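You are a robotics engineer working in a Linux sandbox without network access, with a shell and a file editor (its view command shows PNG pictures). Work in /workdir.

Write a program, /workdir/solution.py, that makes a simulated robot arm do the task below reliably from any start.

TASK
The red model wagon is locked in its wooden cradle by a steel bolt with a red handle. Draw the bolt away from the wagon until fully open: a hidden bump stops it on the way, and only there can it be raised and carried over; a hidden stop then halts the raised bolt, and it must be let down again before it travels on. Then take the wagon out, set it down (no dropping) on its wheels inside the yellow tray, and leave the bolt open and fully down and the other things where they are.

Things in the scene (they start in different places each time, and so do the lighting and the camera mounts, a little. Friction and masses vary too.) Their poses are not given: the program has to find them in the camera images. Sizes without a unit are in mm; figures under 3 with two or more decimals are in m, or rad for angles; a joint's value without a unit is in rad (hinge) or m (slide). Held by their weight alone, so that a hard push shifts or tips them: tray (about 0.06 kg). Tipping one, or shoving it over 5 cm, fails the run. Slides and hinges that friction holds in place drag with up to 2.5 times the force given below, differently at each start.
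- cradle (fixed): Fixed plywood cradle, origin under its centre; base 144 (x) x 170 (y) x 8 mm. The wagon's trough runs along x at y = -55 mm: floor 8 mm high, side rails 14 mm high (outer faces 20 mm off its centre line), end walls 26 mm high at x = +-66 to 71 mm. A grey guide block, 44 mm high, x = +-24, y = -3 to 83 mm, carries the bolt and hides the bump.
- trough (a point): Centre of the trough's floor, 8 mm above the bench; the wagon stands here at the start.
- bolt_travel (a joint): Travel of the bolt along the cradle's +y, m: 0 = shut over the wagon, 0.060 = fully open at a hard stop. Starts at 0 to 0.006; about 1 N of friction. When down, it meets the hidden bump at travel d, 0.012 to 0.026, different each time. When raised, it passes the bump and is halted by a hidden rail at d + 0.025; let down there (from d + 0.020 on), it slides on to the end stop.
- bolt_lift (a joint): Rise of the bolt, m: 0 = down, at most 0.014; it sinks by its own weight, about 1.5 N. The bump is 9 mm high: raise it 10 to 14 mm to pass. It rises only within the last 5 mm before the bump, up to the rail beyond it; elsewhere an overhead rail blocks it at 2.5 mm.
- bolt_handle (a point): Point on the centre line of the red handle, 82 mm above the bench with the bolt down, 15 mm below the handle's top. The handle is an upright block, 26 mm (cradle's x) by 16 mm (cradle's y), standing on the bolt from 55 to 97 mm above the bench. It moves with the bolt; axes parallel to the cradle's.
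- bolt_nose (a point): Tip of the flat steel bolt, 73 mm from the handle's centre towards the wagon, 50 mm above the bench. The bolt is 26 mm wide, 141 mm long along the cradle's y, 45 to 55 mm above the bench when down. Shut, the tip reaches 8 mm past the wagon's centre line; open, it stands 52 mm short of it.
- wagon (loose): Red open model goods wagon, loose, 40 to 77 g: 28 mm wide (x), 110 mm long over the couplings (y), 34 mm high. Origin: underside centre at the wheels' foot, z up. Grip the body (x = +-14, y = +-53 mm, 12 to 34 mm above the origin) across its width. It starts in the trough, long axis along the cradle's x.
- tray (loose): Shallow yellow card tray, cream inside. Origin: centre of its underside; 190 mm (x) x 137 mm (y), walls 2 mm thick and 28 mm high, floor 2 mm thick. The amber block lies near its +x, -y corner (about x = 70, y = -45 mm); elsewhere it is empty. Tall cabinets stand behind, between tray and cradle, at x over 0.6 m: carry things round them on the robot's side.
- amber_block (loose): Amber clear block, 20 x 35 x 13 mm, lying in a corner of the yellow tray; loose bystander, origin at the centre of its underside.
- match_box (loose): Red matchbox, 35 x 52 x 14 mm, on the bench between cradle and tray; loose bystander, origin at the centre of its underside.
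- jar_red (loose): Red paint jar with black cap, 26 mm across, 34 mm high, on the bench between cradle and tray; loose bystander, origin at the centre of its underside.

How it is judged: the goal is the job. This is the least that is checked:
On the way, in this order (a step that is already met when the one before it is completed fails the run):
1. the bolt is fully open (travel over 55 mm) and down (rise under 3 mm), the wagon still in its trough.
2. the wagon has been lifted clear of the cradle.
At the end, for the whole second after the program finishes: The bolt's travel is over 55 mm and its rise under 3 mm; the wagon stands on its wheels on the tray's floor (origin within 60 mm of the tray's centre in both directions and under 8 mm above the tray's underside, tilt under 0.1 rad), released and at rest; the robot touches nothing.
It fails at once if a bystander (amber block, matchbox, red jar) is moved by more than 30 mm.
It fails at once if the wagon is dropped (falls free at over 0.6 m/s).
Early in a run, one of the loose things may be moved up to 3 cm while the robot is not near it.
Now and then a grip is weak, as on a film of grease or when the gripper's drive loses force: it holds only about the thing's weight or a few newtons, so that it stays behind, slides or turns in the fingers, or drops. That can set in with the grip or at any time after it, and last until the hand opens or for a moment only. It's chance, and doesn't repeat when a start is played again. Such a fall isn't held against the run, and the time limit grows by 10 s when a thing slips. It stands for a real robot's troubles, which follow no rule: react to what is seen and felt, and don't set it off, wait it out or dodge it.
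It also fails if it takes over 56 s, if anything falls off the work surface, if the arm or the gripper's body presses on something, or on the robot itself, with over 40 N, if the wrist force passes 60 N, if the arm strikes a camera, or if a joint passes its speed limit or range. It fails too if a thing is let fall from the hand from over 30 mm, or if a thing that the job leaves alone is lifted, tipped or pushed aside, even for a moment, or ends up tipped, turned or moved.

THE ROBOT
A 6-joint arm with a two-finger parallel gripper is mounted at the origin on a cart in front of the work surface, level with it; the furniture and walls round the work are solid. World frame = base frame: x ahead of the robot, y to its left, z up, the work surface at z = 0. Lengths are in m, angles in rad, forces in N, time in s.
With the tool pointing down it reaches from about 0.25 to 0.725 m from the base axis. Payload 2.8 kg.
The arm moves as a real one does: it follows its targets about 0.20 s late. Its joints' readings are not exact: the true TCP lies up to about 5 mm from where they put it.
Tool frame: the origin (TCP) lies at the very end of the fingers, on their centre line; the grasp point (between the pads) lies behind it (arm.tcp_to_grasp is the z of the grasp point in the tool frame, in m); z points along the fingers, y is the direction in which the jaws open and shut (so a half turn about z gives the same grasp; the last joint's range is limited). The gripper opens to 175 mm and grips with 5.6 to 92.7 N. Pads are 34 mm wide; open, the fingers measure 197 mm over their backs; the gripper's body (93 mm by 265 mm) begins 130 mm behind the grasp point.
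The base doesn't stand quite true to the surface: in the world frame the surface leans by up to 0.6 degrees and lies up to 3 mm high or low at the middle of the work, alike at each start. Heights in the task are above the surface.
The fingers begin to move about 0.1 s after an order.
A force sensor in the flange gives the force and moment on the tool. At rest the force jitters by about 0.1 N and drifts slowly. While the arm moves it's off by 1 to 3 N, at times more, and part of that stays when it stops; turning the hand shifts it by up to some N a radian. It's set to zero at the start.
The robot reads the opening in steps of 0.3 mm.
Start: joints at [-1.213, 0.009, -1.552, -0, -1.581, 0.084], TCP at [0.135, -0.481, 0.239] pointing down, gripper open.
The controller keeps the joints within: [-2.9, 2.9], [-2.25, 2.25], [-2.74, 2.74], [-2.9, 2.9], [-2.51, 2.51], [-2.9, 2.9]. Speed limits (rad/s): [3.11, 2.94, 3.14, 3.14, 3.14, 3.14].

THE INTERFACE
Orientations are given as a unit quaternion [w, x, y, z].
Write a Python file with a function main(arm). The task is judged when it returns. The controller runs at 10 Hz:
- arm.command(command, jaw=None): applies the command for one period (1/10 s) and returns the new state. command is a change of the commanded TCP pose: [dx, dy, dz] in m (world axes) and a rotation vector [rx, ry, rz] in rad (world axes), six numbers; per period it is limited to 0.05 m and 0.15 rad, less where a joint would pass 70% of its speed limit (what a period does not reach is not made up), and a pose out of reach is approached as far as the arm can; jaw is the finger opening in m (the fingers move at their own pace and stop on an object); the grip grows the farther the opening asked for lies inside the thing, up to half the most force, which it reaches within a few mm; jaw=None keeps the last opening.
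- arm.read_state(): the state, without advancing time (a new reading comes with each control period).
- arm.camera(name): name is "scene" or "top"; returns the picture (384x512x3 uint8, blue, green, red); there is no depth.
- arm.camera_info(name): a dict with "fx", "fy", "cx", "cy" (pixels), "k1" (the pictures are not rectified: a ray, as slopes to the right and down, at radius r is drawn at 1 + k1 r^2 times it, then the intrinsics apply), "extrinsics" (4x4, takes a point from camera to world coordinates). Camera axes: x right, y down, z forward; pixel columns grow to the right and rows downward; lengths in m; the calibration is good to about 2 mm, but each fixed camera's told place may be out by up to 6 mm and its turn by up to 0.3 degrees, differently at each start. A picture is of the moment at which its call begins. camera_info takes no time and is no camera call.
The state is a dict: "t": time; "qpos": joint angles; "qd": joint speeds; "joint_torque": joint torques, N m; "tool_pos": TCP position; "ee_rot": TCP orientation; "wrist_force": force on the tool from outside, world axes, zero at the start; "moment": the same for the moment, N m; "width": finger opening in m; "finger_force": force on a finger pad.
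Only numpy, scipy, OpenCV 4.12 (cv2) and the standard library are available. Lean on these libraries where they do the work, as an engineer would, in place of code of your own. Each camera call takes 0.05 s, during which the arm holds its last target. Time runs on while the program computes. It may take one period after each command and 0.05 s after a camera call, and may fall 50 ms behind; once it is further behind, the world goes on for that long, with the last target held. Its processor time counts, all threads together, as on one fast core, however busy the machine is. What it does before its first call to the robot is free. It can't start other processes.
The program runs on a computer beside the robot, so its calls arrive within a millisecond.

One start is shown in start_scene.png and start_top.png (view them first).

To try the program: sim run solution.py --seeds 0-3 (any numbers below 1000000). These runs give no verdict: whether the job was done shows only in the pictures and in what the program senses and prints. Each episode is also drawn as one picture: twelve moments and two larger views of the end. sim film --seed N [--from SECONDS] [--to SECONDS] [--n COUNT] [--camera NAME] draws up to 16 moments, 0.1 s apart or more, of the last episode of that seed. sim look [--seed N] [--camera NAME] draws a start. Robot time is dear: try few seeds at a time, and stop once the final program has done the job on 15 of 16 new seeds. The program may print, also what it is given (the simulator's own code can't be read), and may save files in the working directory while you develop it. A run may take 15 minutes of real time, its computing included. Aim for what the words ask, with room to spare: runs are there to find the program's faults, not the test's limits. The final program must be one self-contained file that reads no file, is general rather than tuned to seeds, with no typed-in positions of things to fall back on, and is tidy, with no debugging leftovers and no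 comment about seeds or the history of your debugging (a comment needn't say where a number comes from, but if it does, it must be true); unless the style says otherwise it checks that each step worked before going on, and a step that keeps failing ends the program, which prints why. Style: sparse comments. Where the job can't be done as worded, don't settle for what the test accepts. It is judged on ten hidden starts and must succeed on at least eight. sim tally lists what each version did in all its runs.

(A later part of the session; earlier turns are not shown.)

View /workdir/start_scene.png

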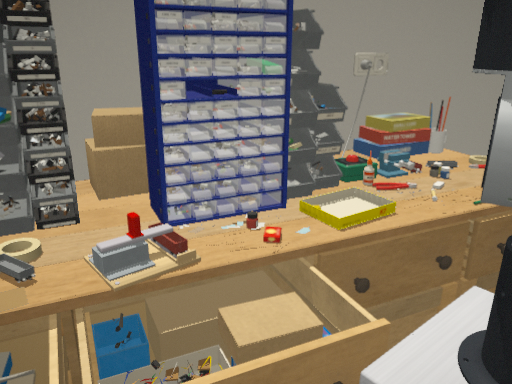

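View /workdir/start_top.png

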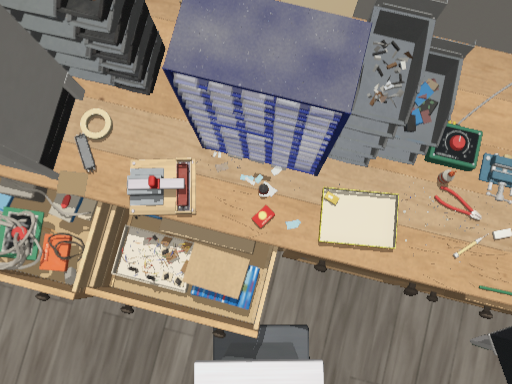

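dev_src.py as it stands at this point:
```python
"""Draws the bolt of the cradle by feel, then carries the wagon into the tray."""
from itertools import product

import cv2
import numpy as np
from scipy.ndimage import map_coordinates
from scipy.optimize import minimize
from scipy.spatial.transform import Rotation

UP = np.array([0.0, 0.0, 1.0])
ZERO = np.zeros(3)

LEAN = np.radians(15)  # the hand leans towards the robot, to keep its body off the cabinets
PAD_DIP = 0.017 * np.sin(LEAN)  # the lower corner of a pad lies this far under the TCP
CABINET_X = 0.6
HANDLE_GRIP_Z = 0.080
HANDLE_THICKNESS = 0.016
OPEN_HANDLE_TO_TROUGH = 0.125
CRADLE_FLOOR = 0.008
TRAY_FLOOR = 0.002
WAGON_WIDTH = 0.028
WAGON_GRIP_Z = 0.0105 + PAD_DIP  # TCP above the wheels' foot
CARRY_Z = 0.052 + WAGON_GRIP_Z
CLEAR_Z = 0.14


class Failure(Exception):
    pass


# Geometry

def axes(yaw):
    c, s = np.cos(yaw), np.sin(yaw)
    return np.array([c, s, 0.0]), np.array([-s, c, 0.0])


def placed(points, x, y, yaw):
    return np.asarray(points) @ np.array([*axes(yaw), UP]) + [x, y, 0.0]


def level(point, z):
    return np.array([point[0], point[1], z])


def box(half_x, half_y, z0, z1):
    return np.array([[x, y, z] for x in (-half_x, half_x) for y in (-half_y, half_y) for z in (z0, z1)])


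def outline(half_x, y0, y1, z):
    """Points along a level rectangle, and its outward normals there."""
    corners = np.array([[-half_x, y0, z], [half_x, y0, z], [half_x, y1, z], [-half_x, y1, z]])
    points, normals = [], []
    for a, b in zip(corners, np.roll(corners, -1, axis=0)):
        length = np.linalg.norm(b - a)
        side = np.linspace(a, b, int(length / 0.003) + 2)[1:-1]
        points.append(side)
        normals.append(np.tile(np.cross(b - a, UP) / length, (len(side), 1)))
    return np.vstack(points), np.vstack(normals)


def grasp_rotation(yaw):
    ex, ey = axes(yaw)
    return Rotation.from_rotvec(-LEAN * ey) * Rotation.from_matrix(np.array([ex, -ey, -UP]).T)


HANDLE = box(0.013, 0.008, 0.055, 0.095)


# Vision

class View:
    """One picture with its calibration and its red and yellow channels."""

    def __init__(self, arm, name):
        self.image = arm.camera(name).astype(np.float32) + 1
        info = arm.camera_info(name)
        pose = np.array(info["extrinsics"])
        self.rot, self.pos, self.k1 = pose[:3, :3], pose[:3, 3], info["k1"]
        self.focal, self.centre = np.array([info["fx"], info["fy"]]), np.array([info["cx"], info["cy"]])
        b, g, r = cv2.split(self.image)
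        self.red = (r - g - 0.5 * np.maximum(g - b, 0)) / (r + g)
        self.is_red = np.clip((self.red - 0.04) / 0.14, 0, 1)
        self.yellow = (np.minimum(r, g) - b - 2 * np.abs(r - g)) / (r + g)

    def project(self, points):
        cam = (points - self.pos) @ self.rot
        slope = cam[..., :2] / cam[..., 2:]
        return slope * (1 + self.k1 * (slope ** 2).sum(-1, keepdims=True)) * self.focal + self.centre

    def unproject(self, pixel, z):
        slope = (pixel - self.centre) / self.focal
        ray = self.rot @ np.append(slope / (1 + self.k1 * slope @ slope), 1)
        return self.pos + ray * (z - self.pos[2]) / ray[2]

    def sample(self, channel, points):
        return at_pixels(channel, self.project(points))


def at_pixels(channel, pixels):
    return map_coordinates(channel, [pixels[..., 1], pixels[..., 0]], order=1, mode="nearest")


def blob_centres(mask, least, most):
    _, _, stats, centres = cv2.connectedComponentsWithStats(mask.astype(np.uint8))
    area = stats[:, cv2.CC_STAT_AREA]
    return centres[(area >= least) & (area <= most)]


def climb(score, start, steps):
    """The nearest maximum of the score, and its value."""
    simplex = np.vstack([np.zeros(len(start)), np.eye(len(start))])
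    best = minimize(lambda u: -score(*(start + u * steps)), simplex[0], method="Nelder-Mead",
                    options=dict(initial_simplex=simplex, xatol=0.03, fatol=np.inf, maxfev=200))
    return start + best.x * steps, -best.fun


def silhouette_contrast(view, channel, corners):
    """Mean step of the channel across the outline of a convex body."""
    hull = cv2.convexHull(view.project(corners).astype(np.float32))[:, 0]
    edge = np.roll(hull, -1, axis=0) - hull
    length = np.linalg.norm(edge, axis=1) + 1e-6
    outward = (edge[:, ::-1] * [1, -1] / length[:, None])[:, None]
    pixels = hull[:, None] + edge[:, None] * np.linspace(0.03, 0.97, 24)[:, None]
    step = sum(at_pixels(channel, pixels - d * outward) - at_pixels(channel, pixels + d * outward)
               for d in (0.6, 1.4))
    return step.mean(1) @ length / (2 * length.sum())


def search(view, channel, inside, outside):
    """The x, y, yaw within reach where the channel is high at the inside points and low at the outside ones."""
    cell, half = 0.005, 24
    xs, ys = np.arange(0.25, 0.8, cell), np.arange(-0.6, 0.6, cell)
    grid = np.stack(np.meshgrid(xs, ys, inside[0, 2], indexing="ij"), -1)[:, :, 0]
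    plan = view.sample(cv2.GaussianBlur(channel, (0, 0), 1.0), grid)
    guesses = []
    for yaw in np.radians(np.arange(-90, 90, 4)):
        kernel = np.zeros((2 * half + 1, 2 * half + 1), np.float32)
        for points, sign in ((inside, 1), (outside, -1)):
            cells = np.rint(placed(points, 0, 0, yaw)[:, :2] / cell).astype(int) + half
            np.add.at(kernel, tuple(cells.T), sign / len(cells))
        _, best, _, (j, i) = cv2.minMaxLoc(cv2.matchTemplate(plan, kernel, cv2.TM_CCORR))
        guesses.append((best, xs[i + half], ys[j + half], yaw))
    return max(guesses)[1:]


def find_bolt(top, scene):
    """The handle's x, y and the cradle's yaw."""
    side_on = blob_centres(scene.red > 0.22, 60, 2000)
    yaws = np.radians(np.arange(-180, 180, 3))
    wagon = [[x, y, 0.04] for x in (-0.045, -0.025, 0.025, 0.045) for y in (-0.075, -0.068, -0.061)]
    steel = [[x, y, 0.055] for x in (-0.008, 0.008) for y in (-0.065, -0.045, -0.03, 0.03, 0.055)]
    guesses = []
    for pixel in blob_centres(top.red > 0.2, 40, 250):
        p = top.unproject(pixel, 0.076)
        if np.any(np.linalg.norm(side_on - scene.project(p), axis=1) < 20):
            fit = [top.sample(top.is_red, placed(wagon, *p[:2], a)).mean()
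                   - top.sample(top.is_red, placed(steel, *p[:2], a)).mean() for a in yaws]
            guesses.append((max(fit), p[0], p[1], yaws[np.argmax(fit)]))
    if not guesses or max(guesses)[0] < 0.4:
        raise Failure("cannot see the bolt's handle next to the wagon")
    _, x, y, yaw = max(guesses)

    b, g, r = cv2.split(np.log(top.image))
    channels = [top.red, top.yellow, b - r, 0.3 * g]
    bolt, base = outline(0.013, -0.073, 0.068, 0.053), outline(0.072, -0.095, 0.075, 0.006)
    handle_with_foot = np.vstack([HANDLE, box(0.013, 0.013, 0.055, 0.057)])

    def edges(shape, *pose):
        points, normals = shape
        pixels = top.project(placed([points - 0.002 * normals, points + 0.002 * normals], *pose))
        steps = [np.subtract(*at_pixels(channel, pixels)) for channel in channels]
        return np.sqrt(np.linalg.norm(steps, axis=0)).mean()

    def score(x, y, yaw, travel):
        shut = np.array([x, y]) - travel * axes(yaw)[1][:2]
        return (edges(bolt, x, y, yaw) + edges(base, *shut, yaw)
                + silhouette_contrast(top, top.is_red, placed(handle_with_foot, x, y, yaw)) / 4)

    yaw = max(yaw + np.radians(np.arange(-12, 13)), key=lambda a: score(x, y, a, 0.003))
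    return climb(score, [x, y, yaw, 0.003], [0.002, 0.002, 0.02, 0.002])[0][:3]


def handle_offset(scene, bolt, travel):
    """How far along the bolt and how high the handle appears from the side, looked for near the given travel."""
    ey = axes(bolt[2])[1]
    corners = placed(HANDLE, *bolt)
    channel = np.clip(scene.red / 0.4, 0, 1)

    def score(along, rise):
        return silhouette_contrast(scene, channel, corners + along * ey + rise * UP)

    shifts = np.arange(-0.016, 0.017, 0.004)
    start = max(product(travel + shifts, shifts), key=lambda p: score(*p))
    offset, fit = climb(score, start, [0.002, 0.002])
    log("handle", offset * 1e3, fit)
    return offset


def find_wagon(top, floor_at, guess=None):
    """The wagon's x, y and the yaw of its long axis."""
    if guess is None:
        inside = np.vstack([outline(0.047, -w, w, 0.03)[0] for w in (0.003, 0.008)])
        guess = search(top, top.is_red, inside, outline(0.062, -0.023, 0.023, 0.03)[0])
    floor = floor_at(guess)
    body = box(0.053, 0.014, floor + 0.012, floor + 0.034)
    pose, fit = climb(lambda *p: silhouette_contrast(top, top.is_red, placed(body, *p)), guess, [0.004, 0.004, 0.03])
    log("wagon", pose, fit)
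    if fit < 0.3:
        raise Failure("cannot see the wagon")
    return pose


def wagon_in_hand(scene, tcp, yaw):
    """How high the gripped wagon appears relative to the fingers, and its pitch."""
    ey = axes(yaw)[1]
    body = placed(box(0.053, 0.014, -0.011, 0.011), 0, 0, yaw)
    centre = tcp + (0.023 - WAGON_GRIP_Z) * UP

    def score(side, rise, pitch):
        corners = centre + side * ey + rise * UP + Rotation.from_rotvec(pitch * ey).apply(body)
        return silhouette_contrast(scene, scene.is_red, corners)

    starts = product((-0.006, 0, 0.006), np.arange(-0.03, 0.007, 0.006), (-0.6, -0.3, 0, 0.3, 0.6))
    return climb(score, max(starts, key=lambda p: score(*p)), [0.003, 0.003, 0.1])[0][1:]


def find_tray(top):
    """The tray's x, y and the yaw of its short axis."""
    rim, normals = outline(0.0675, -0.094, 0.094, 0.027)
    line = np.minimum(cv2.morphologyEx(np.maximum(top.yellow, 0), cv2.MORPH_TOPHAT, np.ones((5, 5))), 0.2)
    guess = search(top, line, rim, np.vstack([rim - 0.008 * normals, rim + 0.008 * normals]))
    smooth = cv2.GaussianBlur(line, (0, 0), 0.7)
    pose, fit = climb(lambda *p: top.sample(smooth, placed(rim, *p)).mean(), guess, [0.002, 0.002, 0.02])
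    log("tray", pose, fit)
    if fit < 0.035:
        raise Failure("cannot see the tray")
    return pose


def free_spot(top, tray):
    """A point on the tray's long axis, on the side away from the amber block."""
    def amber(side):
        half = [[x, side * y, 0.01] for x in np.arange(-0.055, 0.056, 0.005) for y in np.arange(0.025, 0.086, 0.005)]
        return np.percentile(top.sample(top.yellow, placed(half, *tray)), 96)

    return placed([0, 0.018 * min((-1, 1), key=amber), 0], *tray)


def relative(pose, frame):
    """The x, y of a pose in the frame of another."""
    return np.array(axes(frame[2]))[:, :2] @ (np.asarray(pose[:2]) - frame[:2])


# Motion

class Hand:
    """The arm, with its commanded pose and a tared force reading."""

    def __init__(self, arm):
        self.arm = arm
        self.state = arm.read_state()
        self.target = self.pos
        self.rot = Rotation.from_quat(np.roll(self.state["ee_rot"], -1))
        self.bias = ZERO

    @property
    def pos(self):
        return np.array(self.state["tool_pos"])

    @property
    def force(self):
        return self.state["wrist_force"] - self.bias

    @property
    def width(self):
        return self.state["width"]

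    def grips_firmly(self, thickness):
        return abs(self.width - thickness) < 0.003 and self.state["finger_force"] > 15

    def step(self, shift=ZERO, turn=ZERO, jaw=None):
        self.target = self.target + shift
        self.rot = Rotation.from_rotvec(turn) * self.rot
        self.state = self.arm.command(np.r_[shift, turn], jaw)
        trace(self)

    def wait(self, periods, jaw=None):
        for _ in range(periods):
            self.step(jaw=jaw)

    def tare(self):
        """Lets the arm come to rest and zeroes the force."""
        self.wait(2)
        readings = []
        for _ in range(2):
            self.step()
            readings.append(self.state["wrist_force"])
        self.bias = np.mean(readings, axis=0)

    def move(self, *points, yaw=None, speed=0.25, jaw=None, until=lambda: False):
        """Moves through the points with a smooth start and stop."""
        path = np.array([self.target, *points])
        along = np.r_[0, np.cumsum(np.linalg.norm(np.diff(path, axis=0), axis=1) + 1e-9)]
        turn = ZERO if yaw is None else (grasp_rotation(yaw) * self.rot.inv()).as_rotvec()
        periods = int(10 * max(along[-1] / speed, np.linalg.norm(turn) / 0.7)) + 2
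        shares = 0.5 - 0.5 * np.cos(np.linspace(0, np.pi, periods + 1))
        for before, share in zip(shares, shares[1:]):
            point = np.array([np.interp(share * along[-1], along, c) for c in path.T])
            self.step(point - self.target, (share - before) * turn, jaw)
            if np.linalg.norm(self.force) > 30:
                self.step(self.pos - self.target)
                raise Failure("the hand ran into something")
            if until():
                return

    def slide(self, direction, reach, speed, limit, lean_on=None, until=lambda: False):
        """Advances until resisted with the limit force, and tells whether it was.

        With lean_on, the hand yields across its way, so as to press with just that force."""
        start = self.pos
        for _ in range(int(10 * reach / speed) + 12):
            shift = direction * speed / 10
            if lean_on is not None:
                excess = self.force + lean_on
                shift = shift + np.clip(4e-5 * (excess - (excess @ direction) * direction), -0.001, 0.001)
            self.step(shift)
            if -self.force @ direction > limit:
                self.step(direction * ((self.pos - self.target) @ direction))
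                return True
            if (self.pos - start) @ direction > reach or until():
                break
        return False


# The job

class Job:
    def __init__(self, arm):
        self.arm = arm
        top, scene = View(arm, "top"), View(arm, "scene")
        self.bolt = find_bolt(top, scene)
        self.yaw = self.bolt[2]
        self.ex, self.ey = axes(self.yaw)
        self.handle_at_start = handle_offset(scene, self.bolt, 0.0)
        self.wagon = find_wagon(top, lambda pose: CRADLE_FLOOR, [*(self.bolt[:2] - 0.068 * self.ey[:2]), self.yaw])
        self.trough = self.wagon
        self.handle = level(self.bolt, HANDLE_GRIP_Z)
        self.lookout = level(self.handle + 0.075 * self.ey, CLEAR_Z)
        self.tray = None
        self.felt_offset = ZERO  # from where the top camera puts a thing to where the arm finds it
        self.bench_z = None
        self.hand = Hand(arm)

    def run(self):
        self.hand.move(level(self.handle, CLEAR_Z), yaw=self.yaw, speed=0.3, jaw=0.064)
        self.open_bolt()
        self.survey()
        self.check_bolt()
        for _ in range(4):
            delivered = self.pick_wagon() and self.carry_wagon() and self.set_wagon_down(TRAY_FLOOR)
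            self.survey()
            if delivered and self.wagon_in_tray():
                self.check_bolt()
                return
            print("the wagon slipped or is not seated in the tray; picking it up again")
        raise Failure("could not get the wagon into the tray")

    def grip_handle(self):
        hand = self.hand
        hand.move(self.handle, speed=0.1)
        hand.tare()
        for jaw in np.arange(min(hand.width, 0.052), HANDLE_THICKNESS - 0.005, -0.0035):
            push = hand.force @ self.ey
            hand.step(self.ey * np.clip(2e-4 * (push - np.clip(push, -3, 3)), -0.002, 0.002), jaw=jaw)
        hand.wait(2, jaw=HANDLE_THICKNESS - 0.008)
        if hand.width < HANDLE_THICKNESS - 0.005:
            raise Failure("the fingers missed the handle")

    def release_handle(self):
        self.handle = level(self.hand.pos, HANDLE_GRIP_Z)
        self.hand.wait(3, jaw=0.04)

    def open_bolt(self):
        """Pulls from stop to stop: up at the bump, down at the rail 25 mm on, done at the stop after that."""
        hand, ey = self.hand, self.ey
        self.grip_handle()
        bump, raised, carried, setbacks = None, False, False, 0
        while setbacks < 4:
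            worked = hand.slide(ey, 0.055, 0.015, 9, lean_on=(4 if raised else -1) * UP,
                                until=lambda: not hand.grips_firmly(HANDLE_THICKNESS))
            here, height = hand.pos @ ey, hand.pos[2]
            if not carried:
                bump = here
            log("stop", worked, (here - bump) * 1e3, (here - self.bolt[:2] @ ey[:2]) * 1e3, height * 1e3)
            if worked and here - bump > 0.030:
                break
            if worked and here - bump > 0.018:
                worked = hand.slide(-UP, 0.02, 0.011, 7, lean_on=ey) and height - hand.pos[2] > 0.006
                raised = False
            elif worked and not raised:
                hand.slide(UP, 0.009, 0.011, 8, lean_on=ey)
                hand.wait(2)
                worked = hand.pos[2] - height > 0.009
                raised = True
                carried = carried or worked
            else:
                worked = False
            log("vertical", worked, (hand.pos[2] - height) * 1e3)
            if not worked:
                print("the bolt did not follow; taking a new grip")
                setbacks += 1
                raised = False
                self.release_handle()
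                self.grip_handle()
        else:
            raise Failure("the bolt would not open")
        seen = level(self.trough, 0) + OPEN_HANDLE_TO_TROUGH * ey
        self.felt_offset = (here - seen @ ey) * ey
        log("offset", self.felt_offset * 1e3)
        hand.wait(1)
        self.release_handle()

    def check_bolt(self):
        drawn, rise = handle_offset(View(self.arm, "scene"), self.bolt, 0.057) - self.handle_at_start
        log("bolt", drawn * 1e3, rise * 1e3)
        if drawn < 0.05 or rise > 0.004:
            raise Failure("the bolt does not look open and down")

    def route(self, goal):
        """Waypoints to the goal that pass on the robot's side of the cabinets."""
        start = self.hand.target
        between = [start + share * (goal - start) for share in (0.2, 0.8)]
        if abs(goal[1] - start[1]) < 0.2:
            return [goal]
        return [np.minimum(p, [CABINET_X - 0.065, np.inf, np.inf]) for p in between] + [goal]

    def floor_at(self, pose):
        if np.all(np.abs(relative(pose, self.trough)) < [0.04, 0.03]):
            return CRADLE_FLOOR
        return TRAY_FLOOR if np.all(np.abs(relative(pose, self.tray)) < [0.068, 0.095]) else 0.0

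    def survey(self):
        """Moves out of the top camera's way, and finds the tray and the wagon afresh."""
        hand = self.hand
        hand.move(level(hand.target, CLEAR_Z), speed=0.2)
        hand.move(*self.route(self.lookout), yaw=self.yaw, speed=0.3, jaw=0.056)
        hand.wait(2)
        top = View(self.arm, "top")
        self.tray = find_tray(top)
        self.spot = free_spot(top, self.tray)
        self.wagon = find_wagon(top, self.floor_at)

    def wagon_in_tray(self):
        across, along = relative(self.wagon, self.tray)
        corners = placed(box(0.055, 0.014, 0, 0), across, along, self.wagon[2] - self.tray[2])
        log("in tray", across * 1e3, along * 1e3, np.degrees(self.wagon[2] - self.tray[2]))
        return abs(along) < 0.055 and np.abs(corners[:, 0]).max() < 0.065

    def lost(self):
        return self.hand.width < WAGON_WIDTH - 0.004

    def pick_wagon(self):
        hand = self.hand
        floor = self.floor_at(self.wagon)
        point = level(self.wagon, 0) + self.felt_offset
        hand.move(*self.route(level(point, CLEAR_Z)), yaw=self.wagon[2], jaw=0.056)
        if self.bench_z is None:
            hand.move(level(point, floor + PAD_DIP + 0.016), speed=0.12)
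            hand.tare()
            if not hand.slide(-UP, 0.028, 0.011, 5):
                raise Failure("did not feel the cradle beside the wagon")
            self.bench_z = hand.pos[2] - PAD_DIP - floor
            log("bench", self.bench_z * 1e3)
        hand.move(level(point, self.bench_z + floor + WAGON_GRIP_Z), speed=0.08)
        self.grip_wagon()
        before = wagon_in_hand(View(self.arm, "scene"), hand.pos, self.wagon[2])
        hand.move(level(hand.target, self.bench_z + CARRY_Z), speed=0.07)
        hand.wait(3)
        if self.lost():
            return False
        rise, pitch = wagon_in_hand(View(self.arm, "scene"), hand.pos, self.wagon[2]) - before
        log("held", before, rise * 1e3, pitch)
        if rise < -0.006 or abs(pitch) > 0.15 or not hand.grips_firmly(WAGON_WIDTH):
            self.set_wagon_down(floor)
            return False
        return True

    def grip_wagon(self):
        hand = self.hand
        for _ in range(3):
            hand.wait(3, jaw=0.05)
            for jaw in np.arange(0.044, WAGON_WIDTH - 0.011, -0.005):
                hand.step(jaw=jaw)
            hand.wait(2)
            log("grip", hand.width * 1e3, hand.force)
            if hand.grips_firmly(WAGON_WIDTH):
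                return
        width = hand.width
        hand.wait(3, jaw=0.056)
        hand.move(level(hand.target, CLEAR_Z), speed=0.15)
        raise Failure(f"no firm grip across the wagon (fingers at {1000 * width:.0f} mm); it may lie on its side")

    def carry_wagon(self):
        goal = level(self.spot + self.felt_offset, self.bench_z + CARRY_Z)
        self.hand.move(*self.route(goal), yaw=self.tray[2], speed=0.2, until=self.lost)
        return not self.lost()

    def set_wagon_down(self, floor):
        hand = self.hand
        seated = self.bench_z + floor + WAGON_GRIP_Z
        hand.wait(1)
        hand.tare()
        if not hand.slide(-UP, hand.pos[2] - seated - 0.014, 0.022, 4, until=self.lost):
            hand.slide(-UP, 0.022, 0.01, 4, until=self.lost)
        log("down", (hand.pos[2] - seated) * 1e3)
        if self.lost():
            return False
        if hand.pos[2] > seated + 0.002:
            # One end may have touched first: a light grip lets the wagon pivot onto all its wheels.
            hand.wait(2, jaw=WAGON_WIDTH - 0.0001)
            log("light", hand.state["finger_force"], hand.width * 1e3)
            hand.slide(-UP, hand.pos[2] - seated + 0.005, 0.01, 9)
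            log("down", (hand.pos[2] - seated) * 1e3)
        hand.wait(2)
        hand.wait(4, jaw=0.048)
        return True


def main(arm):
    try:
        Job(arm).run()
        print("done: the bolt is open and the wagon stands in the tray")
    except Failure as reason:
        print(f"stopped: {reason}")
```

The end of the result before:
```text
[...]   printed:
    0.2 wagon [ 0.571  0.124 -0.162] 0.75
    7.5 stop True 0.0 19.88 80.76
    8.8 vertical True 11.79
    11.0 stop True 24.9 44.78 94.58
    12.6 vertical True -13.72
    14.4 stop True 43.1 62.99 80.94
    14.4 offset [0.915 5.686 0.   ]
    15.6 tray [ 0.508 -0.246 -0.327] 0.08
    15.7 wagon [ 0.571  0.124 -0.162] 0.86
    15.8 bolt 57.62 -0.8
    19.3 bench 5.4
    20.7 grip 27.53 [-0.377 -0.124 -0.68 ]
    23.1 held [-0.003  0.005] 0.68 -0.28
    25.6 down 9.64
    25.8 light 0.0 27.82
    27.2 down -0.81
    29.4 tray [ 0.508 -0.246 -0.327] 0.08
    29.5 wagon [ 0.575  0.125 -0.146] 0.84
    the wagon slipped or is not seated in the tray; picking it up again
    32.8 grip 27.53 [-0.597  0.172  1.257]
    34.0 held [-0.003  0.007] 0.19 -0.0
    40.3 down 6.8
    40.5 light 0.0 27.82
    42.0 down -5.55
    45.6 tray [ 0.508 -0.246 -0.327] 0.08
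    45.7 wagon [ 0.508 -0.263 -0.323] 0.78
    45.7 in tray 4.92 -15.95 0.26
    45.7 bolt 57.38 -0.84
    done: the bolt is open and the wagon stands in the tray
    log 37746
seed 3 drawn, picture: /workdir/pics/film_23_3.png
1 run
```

```bash
cd /workdir; python3 -c "
import pickle,numpy as np
np.set_printoptions(precision=2,suppress=True,linewidth=200)
T,S=pickle.load(open('logs/37598.pkl','rb'));print(T[(T[:,0]>37)&(T[:,0]<39.2)][:,[0,6,7,8,9,10,11]])"
cat > fC.py <<'E'

def _carry(s):
    h=s.hand;h.move(level(h.target,s.bench_z+CRADLE_FLOOR+WAGON_GRIP_Z+.002),speed=.05)
    for j in (.024,.025,.026,.0265,.027,.0272,.0274,.0276,.0278):
        o=[]
        for _ in range(3):h.step(jaw=j);o.append(round(h.state['finger_force'],1))
        print(j,o,h.width)
    raise Failure('test')
Job.carry_wagon=_carry
E
cat dev_src.py dbg.py fC.py > devC.py; sim run devC.py --seeds 12 | tail -16
```

```text
[[37.05 21.93 -0.11 -0.64  1.41 50.02  0.  ]
 [37.15 21.76  0.08 -0.49  1.17 44.99  0.  ]
 [37.25 21.64 -0.06 -0.4   1.23 39.66  0.  ]
 [37.35 21.57  0.07 -0.52  1.23 34.93  0.  ]
 [37.45 21.52 -0.1  -0.32  1.17 29.9   0.07]
 [37.55 21.52 -0.18 -0.31  1.36 27.53 46.21]
 [37.65 21.51  0.07 -0.77  1.22 27.53 26.17]
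 [37.75 21.5  -0.08 -0.53  1.18 27.53  6.54]
 [37.85 21.5  -0.07 -0.41  1.33 27.53  6.4 ]
 [37.95 21.49  0.   -0.29  1.18 42.62  0.  ]
 [38.05 21.48  0.24 -0.26  1.21 49.14  0.  ]
 [38.15 21.48  0.17 -0.21  1.08 50.02  0.  ]
 [38.25 21.48  0.06 -0.43  1.23 44.99  0.  ]
 [38.35 21.48  0.06 -0.35  1.04 39.66  0.  ]
 [38.45 21.48 -0.   -0.44  1.15 34.93  0.  ]
 [38.55 21.48 -0.07 -0.31  1.06 29.9   0.  ]
 [38.65 21.48  0.13 -0.17  1.28 27.53 46.35]
 [38.75 21.48  0.28 -0.23  1.2  27.53 46.35]
 [38.85 21.49  0.33 -0.26  1.3  27.53 46.35]
 [39.   21.49  0.26 -0.05  1.41 27.53 46.35]
 [39.1  21.49  0.17 -0.14  1.53 27.53 46.35]]
    18.9 bench 5.94
    20.3 grip 27.53 [ 0.109  0.09  -0.491]
    21.5 held [-0.003  0.006] 0.7 -0.01
    0.024 [46.3, 46.3, 46.3] 0.027527999999999997
    0.025 [46.3, 46.3, 46.3] 0.027527999999999997
    0.026 [46.3, 46.3, 46.3] 0.027527999999999997
    0.0265 [46.3, 41.0, 41.0] 0.027527999999999997
    0.027 [41.0, 23.0, 23.0] 0.027527999999999997
    0.0272 [23.0, 16.1, 16.1] 0.027527999999999997
    0.0274 [16.1, 9.5, 9.5] 0.027527999999999997
    0.0276 [9.5, 3.8, 3.7] 0.027823999999999998
    0.0278 [3.7, 0.1, 0.1] 0.027823999999999998
    stopped: test
    log 35712
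seed 12 drawn, picture: /workdir/pics/film_24_12.png
1 run
```

```bash
cd /workdir; python3 - <<'E'
s=open('dev_src.py').read()
def rep(a,b):
    global s
    assert s.count(a)==1,(a,s.count(a))
    s=s.replace(a,b)
rep("WAGON_WIDTH - 0.0001","WAGON_WIDTH - 0.0006")
rep("HANDLE_GRIP_Z = 0.080","HANDLE_GRIP_Z = 0.083")
rep('''        self.tray = find_tray(top)
        self.spot = free_spot(top, self.tray)
        self.wagon = find_wagon(top, self.floor_at)
''','''        self.locate_tray(top)
        self.wagon = find_wagon(top, self.floor_at)

    def locate_tray(self, top):
        self.tray = find_tray(top)
        self.spot = free_spot(top, self.tray)
''')
rep('''    def carry_wagon(self):
''','''    def carry_wagon(self):
        if abs(self.hand.pos[1] - self.tray[1]) > 0.3:  # far enough not to hide the tray
            self.locate_tray(View(self.arm, "top"))
''')
rep("        self.tray = None\n","        self.tray = self.spot = None\n")
rep('''        between = [start + share * (goal - start) for share in (0.2, 0.8)]
        if abs(goal[1] - start[1]) < 0.2:
            return [goal]
''','''        if abs(goal[1] - start[1]) < 0.2:
            return [goal]
        between = [start + share * (goal - start) for share in (0.2, 0.8)]
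''')
open('dev_src.py','w').write(s)
E
cat dev_src.py dbg.py fB.py > devB.py; sim run devB.py --seeds 7 | grep -v -E " (handle) \["; sim film --seed 7 --from 39 --to 45 --n 8 --camera scene
```

```text
seed 7: ran (48.12 s, 0.47 s of it while the program computed)
  peaks (forces smoothed over 0.04 s; joint_speed as a share of its limit): {'wrist_N': 19.98, 'joint_speed': 0.55}
  printed:
    0.2 wagon [ 0.587  0.199 -0.334] 0.71
    7.7 stop True 0.0 21.6 83.75
    9.0 vertical True 11.96
    11.3 stop True 25.06 46.66 96.76
    12.9 vertical True -12.85
    14.3 stop True 36.8 58.4 84.84
    14.3 offset [-0.02  -0.058 -0.   ]
    15.7 tray [ 0.505 -0.269 -0.041] 0.09
    15.7 wagon [ 0.587  0.199 -0.334] 0.8
    15.8 bolt 58.78 0.4
    19.3 bench 6.0
    20.7 grip 27.53 [ 0.072 -0.005 -0.507]
    23.0 held [-0.009  0.005] 1.92 -0.32
    25.4 down 9.72
    25.6 light 7.4 27.53
    27.2 down -0.58
    29.4 tray [ 0.505 -0.269 -0.042] 0.09
    29.4 wagon [ 0.59   0.199 -0.321] 0.79
    the wagon slipped or is not seated in the tray; picking it up again
    32.7 grip 27.53 [0.367 0.294 1.504]
    33.9 held [-0.01   0.007] 1.27 -0.02
    33.9 tray [ 0.505 -0.269 -0.041] 0.09
    40.7 down 5.93
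    40.9 light 7.46 27.53
    42.6 down -6.14
    46.6 tray [ 0.505 -0.269 -0.041] 0.09
    46.6 wagon [ 0.508 -0.285 -0.036] 0.74
    46.6 in tray 3.59 -16.44 0.31
    46.8 bolt 58.75 0.46
    done: the bolt is open and the wagon stands in the tray
    log 37731
seed 7 drawn, picture: /workdir/pics/film_25_7.png
1 run
picture: /workdir/pics/part_0_7.png
```

View /workdir/pics/part_0_7.png

```bash
cd /workdir; grep -v -E '^\s*(log|trace|snap)\(' dev_src.py | sed 's/    offset, fit = climb(score, start, \[0.002, 0.002\])/    return climb(score, start, [0.002, 0.002])[0]/; /^    return offset$/d' > solution.py; sed -n '/^# Motion/,$p' solution.py; python3 -m pyflakes solution.py 2>&1 | head
```

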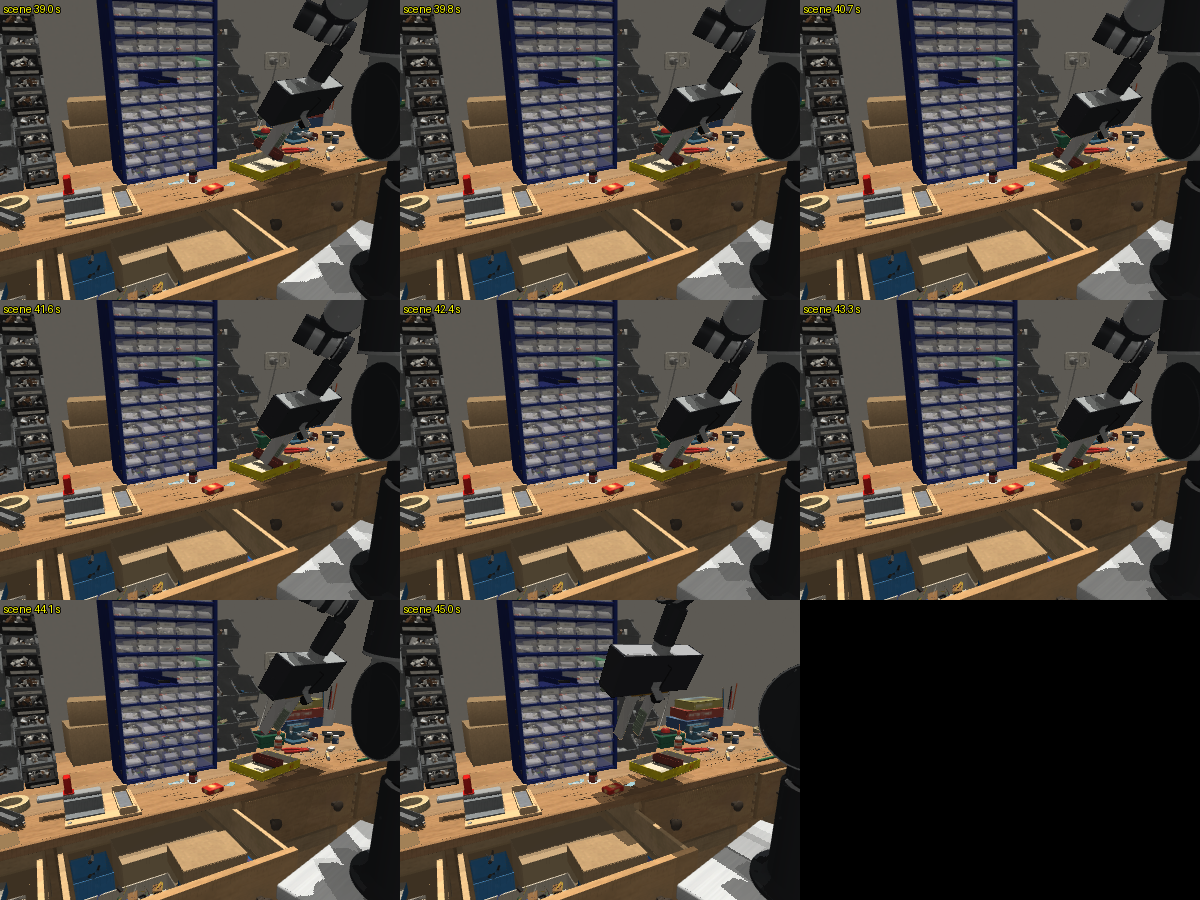

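```text
# Motion

class Hand:
    """The arm, with its commanded pose and a tared force reading."""

    def __init__(self, arm):
        self.arm = arm
        self.state = arm.read_state()
        self.target = self.pos
        self.rot = Rotation.from_quat(np.roll(self.state["ee_rot"], -1))
        self.bias = ZERO

    @property
    def pos(self):
        return np.array(self.state["tool_pos"])

    @property
    def force(self):
        return self.state["wrist_force"] - self.bias

    @property
    def width(self):
        return self.state["width"]

    def grips_firmly(self, thickness):
        return abs(self.width - thickness) < 0.003 and self.state["finger_force"] > 15

    def step(self, shift=ZERO, turn=ZERO, jaw=None):
        self.target = self.target + shift
        self.rot = Rotation.from_rotvec(turn) * self.rot
        self.state = self.arm.command(np.r_[shift, turn], jaw)

    def wait(self, periods, jaw=None):
        for _ in range(periods):
            self.step(jaw=jaw)

    def tare(self):
        """Lets the arm come to rest and zeroes the force."""
        self.wait(2)
        readings = []
        for _ in range(2):
            self.step()
            readings.append(self.state["wrist_force"])
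        self.bias = np.mean(readings, axis=0)

    def move(self, *points, yaw=None, speed=0.25, jaw=None, until=lambda: False):
        """Moves through the points with a smooth start and stop."""
        path = np.array([self.target, *points])
        along = np.r_[0, np.cumsum(np.linalg.norm(np.diff(path, axis=0), axis=1) + 1e-9)]
        turn = ZERO if yaw is None else (grasp_rotation(yaw) * self.rot.inv()).as_rotvec()
        periods = int(10 * max(along[-1] / speed, np.linalg.norm(turn) / 0.7)) + 2
        shares = 0.5 - 0.5 * np.cos(np.linspace(0, np.pi, periods + 1))
        for before, share in zip(shares, shares[1:]):
            point = np.array([np.interp(share * along[-1], along, c) for c in path.T])
            self.step(point - self.target, (share - before) * turn, jaw)
            if np.linalg.norm(self.force) > 30:
                self.step(self.pos - self.target)
                raise Failure("the hand ran into something")
            if until():
                return

    def slide(self, direction, reach, speed, limit, lean_on=None, until=lambda: False):
        """Advances until resisted with the limit force, and tells whether it was.

        With lean_on, the hand yields across its way, so as to press with just that force."""
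        start = self.pos
        for _ in range(int(10 * reach / speed) + 12):
            shift = direction * speed / 10
            if lean_on is not None:
                excess = self.force + lean_on
                shift = shift + np.clip(4e-5 * (excess - (excess @ direction) * direction), -0.001, 0.001)
            self.step(shift)
            if -self.force @ direction > limit:
                self.step(direction * ((self.pos - self.target) @ direction))
                return True
            if (self.pos - start) @ direction > reach or until():
                break
        return False


# The job

class Job:
    def __init__(self, arm):
        self.arm = arm
        top, scene = View(arm, "top"), View(arm, "scene")
        self.bolt = find_bolt(top, scene)
        self.yaw = self.bolt[2]
        self.ex, self.ey = axes(self.yaw)
        self.handle_at_start = handle_offset(scene, self.bolt, 0.0)
        self.wagon = find_wagon(top, lambda pose: CRADLE_FLOOR, [*(self.bolt[:2] - 0.068 * self.ey[:2]), self.yaw])
        self.trough = self.wagon
        self.handle = level(self.bolt, HANDLE_GRIP_Z)
        self.lookout = level(self.handle + 0.075 * self.ey, CLEAR_Z)
        self.tray = self.spot = None
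        self.felt_offset = ZERO  # from where the top camera puts a thing to where the arm finds it
        self.bench_z = None
        self.hand = Hand(arm)

    def run(self):
        self.hand.move(level(self.handle, CLEAR_Z), yaw=self.yaw, speed=0.3, jaw=0.064)
        self.open_bolt()
        self.survey()
        self.check_bolt()
        for _ in range(4):
            delivered = self.pick_wagon() and self.carry_wagon() and self.set_wagon_down(TRAY_FLOOR)
            self.survey()
            if delivered and self.wagon_in_tray():
                self.check_bolt()
                return
            print("the wagon slipped or is not seated in the tray; picking it up again")
        raise Failure("could not get the wagon into the tray")

    def grip_handle(self):
        hand = self.hand
        hand.move(self.handle, speed=0.1)
        hand.tare()
        for jaw in np.arange(min(hand.width, 0.052), HANDLE_THICKNESS - 0.005, -0.0035):
            push = hand.force @ self.ey
            hand.step(self.ey * np.clip(2e-4 * (push - np.clip(push, -3, 3)), -0.002, 0.002), jaw=jaw)
        hand.wait(2, jaw=HANDLE_THICKNESS - 0.008)
        if hand.width < HANDLE_THICKNESS - 0.005:
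            raise Failure("the fingers missed the handle")

    def release_handle(self):
        self.handle = level(self.hand.pos, HANDLE_GRIP_Z)
        self.hand.wait(3, jaw=0.04)

    def open_bolt(self):
        """Pulls from stop to stop: up at the bump, down at the rail 25 mm on, done at the stop after that."""
        hand, ey = self.hand, self.ey
        self.grip_handle()
        bump, raised, carried, setbacks = None, False, False, 0
        while setbacks < 4:
            worked = hand.slide(ey, 0.055, 0.015, 9, lean_on=(4 if raised else -1) * UP,
                                until=lambda: not hand.grips_firmly(HANDLE_THICKNESS))
            here, height = hand.pos @ ey, hand.pos[2]
            if not carried:
                bump = here
            if worked and here - bump > 0.030:
                break
            if worked and here - bump > 0.018:
                worked = hand.slide(-UP, 0.02, 0.011, 7, lean_on=ey) and height - hand.pos[2] > 0.006
                raised = False
            elif worked and not raised:
                hand.slide(UP, 0.009, 0.011, 8, lean_on=ey)
                hand.wait(2)
                worked = hand.pos[2] - height > 0.009
                raised = True
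                carried = carried or worked
            else:
                worked = False
            if not worked:
                print("the bolt did not follow; taking a new grip")
                setbacks += 1
                raised = False
                self.release_handle()
                self.grip_handle()
        else:
            raise Failure("the bolt would not open")
        seen = level(self.trough, 0) + OPEN_HANDLE_TO_TROUGH * ey
        self.felt_offset = (here - seen @ ey) * ey
        hand.wait(1)
        self.release_handle()

    def check_bolt(self):
        drawn, rise = handle_offset(View(self.arm, "scene"), self.bolt, 0.057) - self.handle_at_start
        if drawn < 0.05 or rise > 0.004:
            raise Failure("the bolt does not look open and down")

    def route(self, goal):
        """Waypoints to the goal that pass on the robot's side of the cabinets."""
        start = self.hand.target
        if abs(goal[1] - start[1]) < 0.2:
            return [goal]
        between = [start + share * (goal - start) for share in (0.2, 0.8)]
        return [np.minimum(p, [CABINET_X - 0.065, np.inf, np.inf]) for p in between] + [goal]

    def floor_at(self, pose):
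        if np.all(np.abs(relative(pose, self.trough)) < [0.04, 0.03]):
            return CRADLE_FLOOR
        return TRAY_FLOOR if np.all(np.abs(relative(pose, self.tray)) < [0.068, 0.095]) else 0.0

    def survey(self):
        """Moves out of the top camera's way, and finds the tray and the wagon afresh."""
        hand = self.hand
        hand.move(level(hand.target, CLEAR_Z), speed=0.2)
        hand.move(*self.route(self.lookout), yaw=self.yaw, speed=0.3, jaw=0.056)
        hand.wait(2)
        top = View(self.arm, "top")
        self.locate_tray(top)
        self.wagon = find_wagon(top, self.floor_at)

    def locate_tray(self, top):
        self.tray = find_tray(top)
        self.spot = free_spot(top, self.tray)

    def wagon_in_tray(self):
        across, along = relative(self.wagon, self.tray)
        corners = placed(box(0.055, 0.014, 0, 0), across, along, self.wagon[2] - self.tray[2])
        return abs(along) < 0.055 and np.abs(corners[:, 0]).max() < 0.065

    def lost(self):
        return self.hand.width < WAGON_WIDTH - 0.004

    def pick_wagon(self):
        hand = self.hand
        floor = self.floor_at(self.wagon)
        point = level(self.wagon, 0) + self.felt_offset
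        hand.move(*self.route(level(point, CLEAR_Z)), yaw=self.wagon[2], jaw=0.056)
        if self.bench_z is None:
            hand.move(level(point, floor + PAD_DIP + 0.016), speed=0.12)
            hand.tare()
            if not hand.slide(-UP, 0.028, 0.011, 5):
                raise Failure("did not feel the cradle beside the wagon")
            self.bench_z = hand.pos[2] - PAD_DIP - floor
        hand.move(level(point, self.bench_z + floor + WAGON_GRIP_Z), speed=0.08)
        self.grip_wagon()
        before = wagon_in_hand(View(self.arm, "scene"), hand.pos, self.wagon[2])
        hand.move(level(hand.target, self.bench_z + CARRY_Z), speed=0.07)
        hand.wait(3)
        if self.lost():
            return False
        rise, pitch = wagon_in_hand(View(self.arm, "scene"), hand.pos, self.wagon[2]) - before
        if rise < -0.006 or abs(pitch) > 0.15 or not hand.grips_firmly(WAGON_WIDTH):
            self.set_wagon_down(floor)
            return False
        return True

    def grip_wagon(self):
        hand = self.hand
        for _ in range(3):
            hand.wait(3, jaw=0.05)
            for jaw in np.arange(0.044, WAGON_WIDTH - 0.011, -0.005):
                hand.step(jaw=jaw)
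            hand.wait(2)
            if hand.grips_firmly(WAGON_WIDTH):
                return
        width = hand.width
        hand.wait(3, jaw=0.056)
        hand.move(level(hand.target, CLEAR_Z), speed=0.15)
        raise Failure(f"no firm grip across the wagon (fingers at {1000 * width:.0f} mm); it may lie on its side")

    def carry_wagon(self):
        if abs(self.hand.pos[1] - self.tray[1]) > 0.3:  # far enough not to hide the tray
            self.locate_tray(View(self.arm, "top"))
        goal = level(self.spot + self.felt_offset, self.bench_z + CARRY_Z)
        self.hand.move(*self.route(goal), yaw=self.tray[2], speed=0.2, until=self.lost)
        return not self.lost()

    def set_wagon_down(self, floor):
        hand = self.hand
        seated = self.bench_z + floor + WAGON_GRIP_Z
        hand.wait(1)
        hand.tare()
        if not hand.slide(-UP, hand.pos[2] - seated - 0.014, 0.022, 4, until=self.lost):
            hand.slide(-UP, 0.022, 0.01, 4, until=self.lost)
        if self.lost():
            return False
        if hand.pos[2] > seated + 0.002:
            # One end may have touched first: a light grip lets the wagon pivot onto all its wheels.
            hand.wait(2, jaw=WAGON_WIDTH - 0.0006)
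            hand.slide(-UP, hand.pos[2] - seated + 0.005, 0.01, 9)
        hand.wait(2)
        hand.wait(4, jaw=0.048)
        return True


def main(arm):
    try:
        Job(arm).run()
        print("done: the bolt is open and the wagon stands in the tray")
    except Failure as reason:
        print(f"stopped: {reason}")
```

```bash
cd /workdir; sed -i 's/self.ex, self.ey = axes(self.yaw)/self.ey = axes(self.yaw)[1]/' solution.py; grep -n "self.ex\b\|log(" solution.py; sim run solution.py --seeds 100-103; sim run solution.py --seeds 104-107
```

```text
164:    b, g, r = cv2.split(np.log(top.image))
seed 100: ran (33.89 s, 0.14 s of it while the program computed)
  peaks (forces smoothed over 0.04 s; joint_speed as a share of its limit): {'wrist_N': 16.53, 'joint_speed': 0.45}
  printed:
    done: the bolt is open and the wagon stands in the tray
seed 101: ran (32.68 s, 0.13 s of it while the program computed)
  peaks (forces smoothed over 0.04 s; joint_speed as a share of its limit): {'wrist_N': 15.55, 'joint_speed': 0.38}
  printed:
    done: the bolt is open and the wagon stands in the tray
seed 102: ran (32.26 s, 0.11 s of it while the program computed)
  peaks (forces smoothed over 0.04 s; joint_speed as a share of its limit): {'wrist_N': 19.05, 'joint_speed': 0.42}
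  printed:
    done: the bolt is open and the wagon stands in the tray
seed 103: ran (32.27 s, 0.22 s of it while the program computed)
  peaks (forces smoothed over 0.04 s; joint_speed as a share of its limit): {'wrist_N': 18.08, 'joint_speed': 0.4}
  printed:
    done: the bolt is open and the wagon stands in the tray
seed 100 drawn, picture: /workdir/pics/film_29_100.png
seed 101 drawn, picture: /workdir/pics/film_29_101.png
seed 102 drawn, picture: /workdir/pics/film_29_102.png
seed 103 drawn, picture: /workdir/pics/film_29_103.png
4 run
seed 104: ran (34.03 s, 0.18 s of it while the program computed)
  peaks (forces smoothed over 0.04 s; joint_speed as a share of its limit): {'wrist_N': 17.25, 'joint_speed': 0.4}
  printed:
    done: the bolt is open and the wagon stands in the tray
seed 105: ran (33.54 s, 0.09 s of it while the program computed)
  peaks (forces smoothed over 0.04 s; joint_speed as a share of its limit): {'wrist_N': 18.75, 'joint_speed': 0.41}
  printed:
    done: the bolt is open and the wagon stands in the tray
seed 106: ran (33.27 s, 0.22 s of it while the program computed)
  peaks (forces smoothed over 0.04 s; joint_speed as a share of its limit): {'wrist_N': 16.03, 'joint_speed': 0.38}
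  printed:
    done: the bolt is open and the wagon stands in the tray
seed 107: ran (34.57 s, 0.12 s of it while the program computed)
  peaks (forces smoothed over 0.04 s; joint_speed as a share of its limit): {'wrist_N': 18.57, 'joint_speed': 0.39}
  printed:
    done: the bolt is open and the wagon stands in the tray
seed 104 drawn, picture: /workdir/pics/film_33_104.png
seed 105 drawn, picture: /workdir/pics/film_33_105.png
seed 106 drawn, picture: /workdir/pics/film_33_106.png
seed 107 drawn, picture: /workdir/pics/film_33_107.png
4 run
```

```bash
cd /workdir; sim run solution.py --seeds 108-111 | grep -v drawn; sim run solution.py --seeds 112-115| grep -v drawn; sim tally
python3 -c "
import cv2,glob,numpy as np
F=sorted(glob.glob('pics/film_*_1[01][0-9].png'),key=lambda f:f[-7:]);print(len(F))
I=[]
for f in F:
    a=cv2.imread(f);I.append(np.vstack([a[835:995,130:530],a[875:1005,660:1060]]))
cv2.imwrite('z.png',np.vstack([np.hstack(I[i:i+4]) for i in range(0,16,4)]))"
```

View /workdir/z.png

```text
seed 108: ran (33.18 s, 0.13 s of it while the program computed)
  peaks (forces smoothed over 0.04 s; joint_speed as a share of its limit): {'wrist_N': 16.92, 'joint_speed': 0.4}
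  printed:
    done: the bolt is open and the wagon stands in the tray
seed 109: ran (33.98 s, 0.13 s of it while the program computed)
  peaks (forces smoothed over 0.04 s; joint_speed as a share of its limit): {'wrist_N': 17.89, 'joint_speed': 0.41}
  printed:
    done: the bolt is open and the wagon stands in the tray
seed 110: ran (33.77 s, 0.23 s of it while the program computed)
  peaks (forces smoothed over 0.04 s; joint_speed as a share of its limit): {'wrist_N': 16.34, 'joint_speed': 0.4}
  printed:
    done: the bolt is open and the wagon stands in the tray
seed 111: ran (33.12 s, 0.07 s of it while the program computed)
  peaks (forces smoothed over 0.04 s; joint_speed as a share of its limit): {'wrist_N': 18.31, 'joint_speed': 0.4}
  printed:
    done: the bolt is open and the wagon stands in the tray
4 run
seed 112: ran (33.77 s, 0.22 s of it while the program computed)
  peaks (forces smoothed over 0.04 s; joint_speed as a share of its limit): {'wrist_N': 17.78, 'joint_speed': 0.4}
  printed:
    done: the bolt is open and the wagon stands in the tray
seed 113: ran (32.65 s, 0.1 s of it while the program computed)
  peaks (forces smoothed over 0.04 s; joint_speed as a share of its limit): {'wrist_N': 17.8, 'joint_speed': 0.39}
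  printed:
    done: the bolt is open and the wagon stands in the tray
seed 114: ran (33.18 s, 0.13 s of it while the program computed)
  peaks (forces smoothed over 0.04 s; joint_speed as a share of its limit): {'wrist_N': 17.48, 'joint_speed': 0.38}
  printed:
    done: the bolt is open and the wagon stands in the tray
seed 115: ran (33.42 s, 0.07 s of it while the program computed)
  peaks (forces smoothed over 0.04 s; joint_speed as a share of its limit): {'wrist_N': 17.33, 'joint_speed': 0.4}
  printed:
    done: the bolt is open and the wagon stands in the tray
4 run
version 1, grab.py: 2 runs, on seeds 0-1; peak wrist force 0 N, highest fall 0 mm, largest shift of a thing to be left alone 0 mm
version 2, grab.py: 10 runs, on seeds 2-11; peak wrist force 0 N, highest fall 0 mm, largest shift of a thing to be left alone 0 mm
version 3, exp.py: 1 runs, on seeds 1; peak wrist force 25 N, highest fall 0 mm, largest shift of a thing to be left alone 0 mm
version 4, dev.py: 2 runs, on seeds 1-2; peak wrist force 31 N, highest fall 0 mm, largest shift of a thing to be left alone 0 mm
version 5, dev.py: 6 runs, on seeds 3-8; peak wrist force 19 N, highest fall 0 mm, largest shift of a thing to be left alone 0 mm
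version 6, devA.py: 1 runs, on seeds 1; peak wrist force 18 N, highest fall 0 mm, largest shift of a thing to be left alone 0 mm
version 7, devB.py: 1 runs, on seeds 3; peak wrist force 31 N, highest fall 2 mm, largest shift of a thing to be left alone 0 mm
version 8, devC.py: 1 runs, on seeds 12; peak wrist force 18 N, highest fall 0 mm, largest shift of a thing to be left alone 0 mm
version 9, devB.py: 1 runs, on seeds 7; peak wrist force 20 N, highest fall 0 mm, largest shift of a thing to be left alone 0 mm
version 10, solution.py as it stands: 16 runs, on seeds 100-115; peak wrist force 19 N, highest fall 0 mm, largest shift of a thing to be left alone 0 mm
16
```

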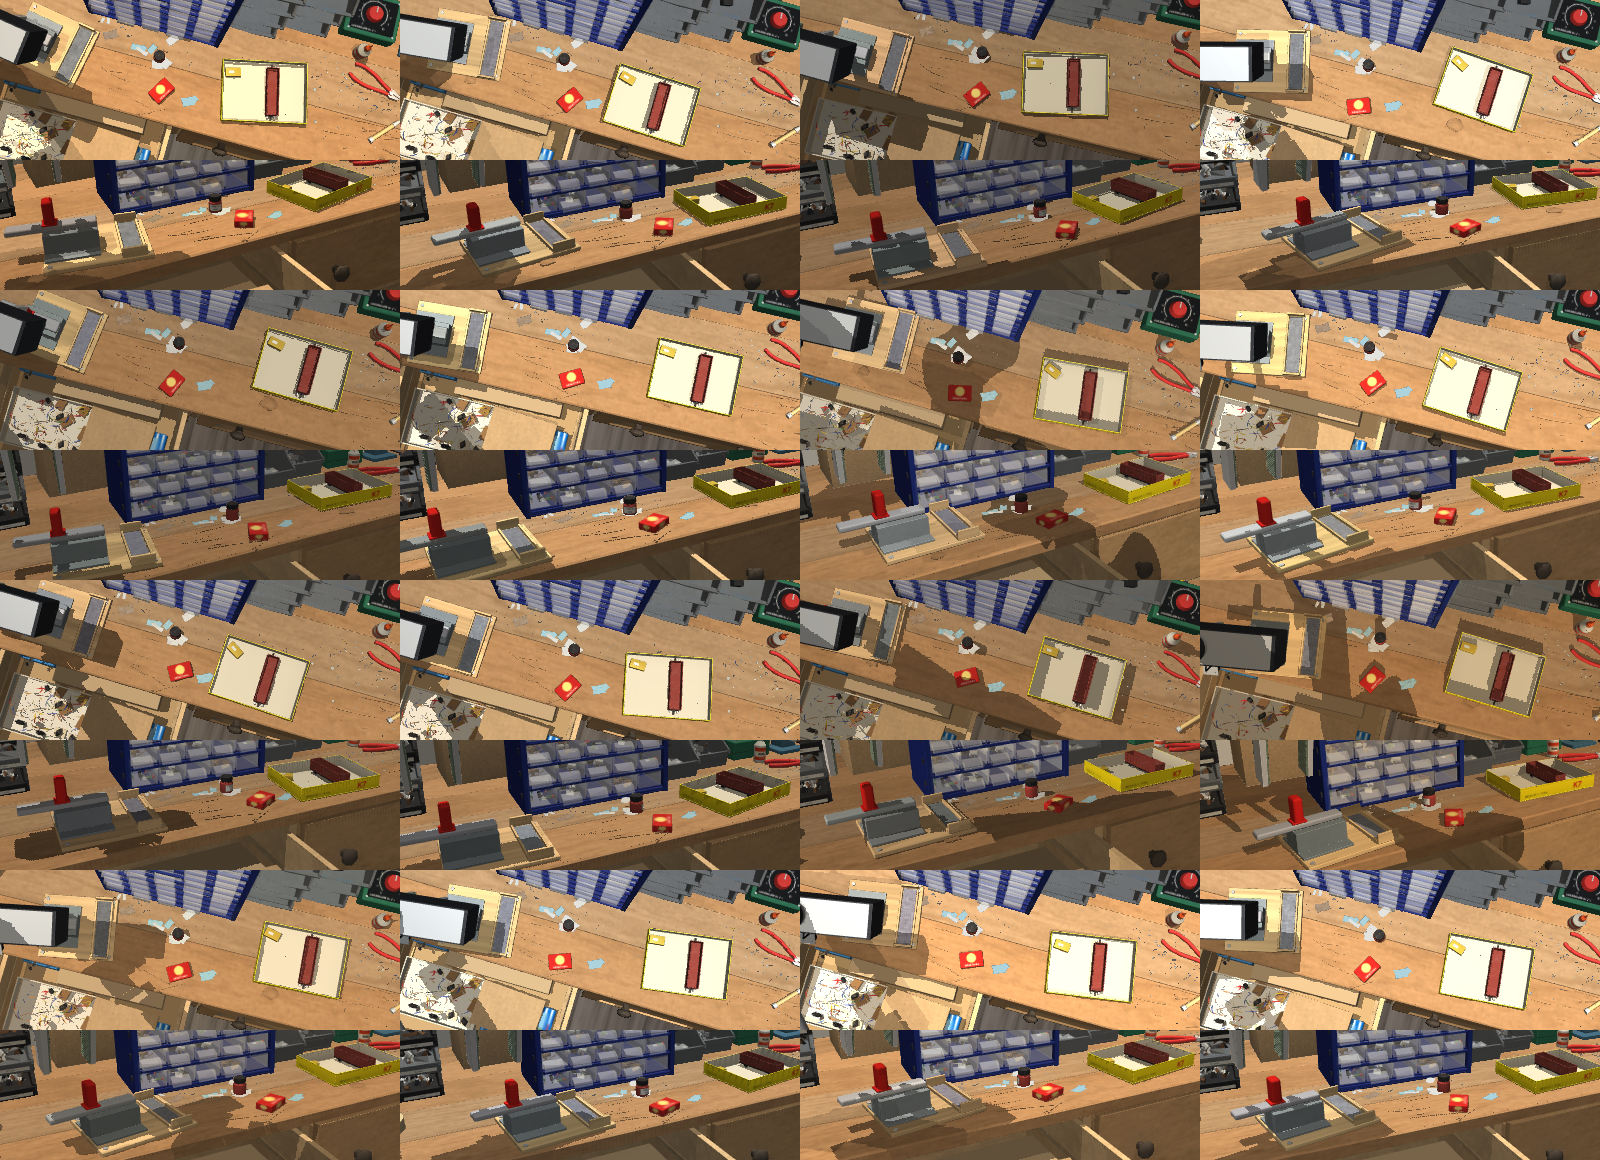

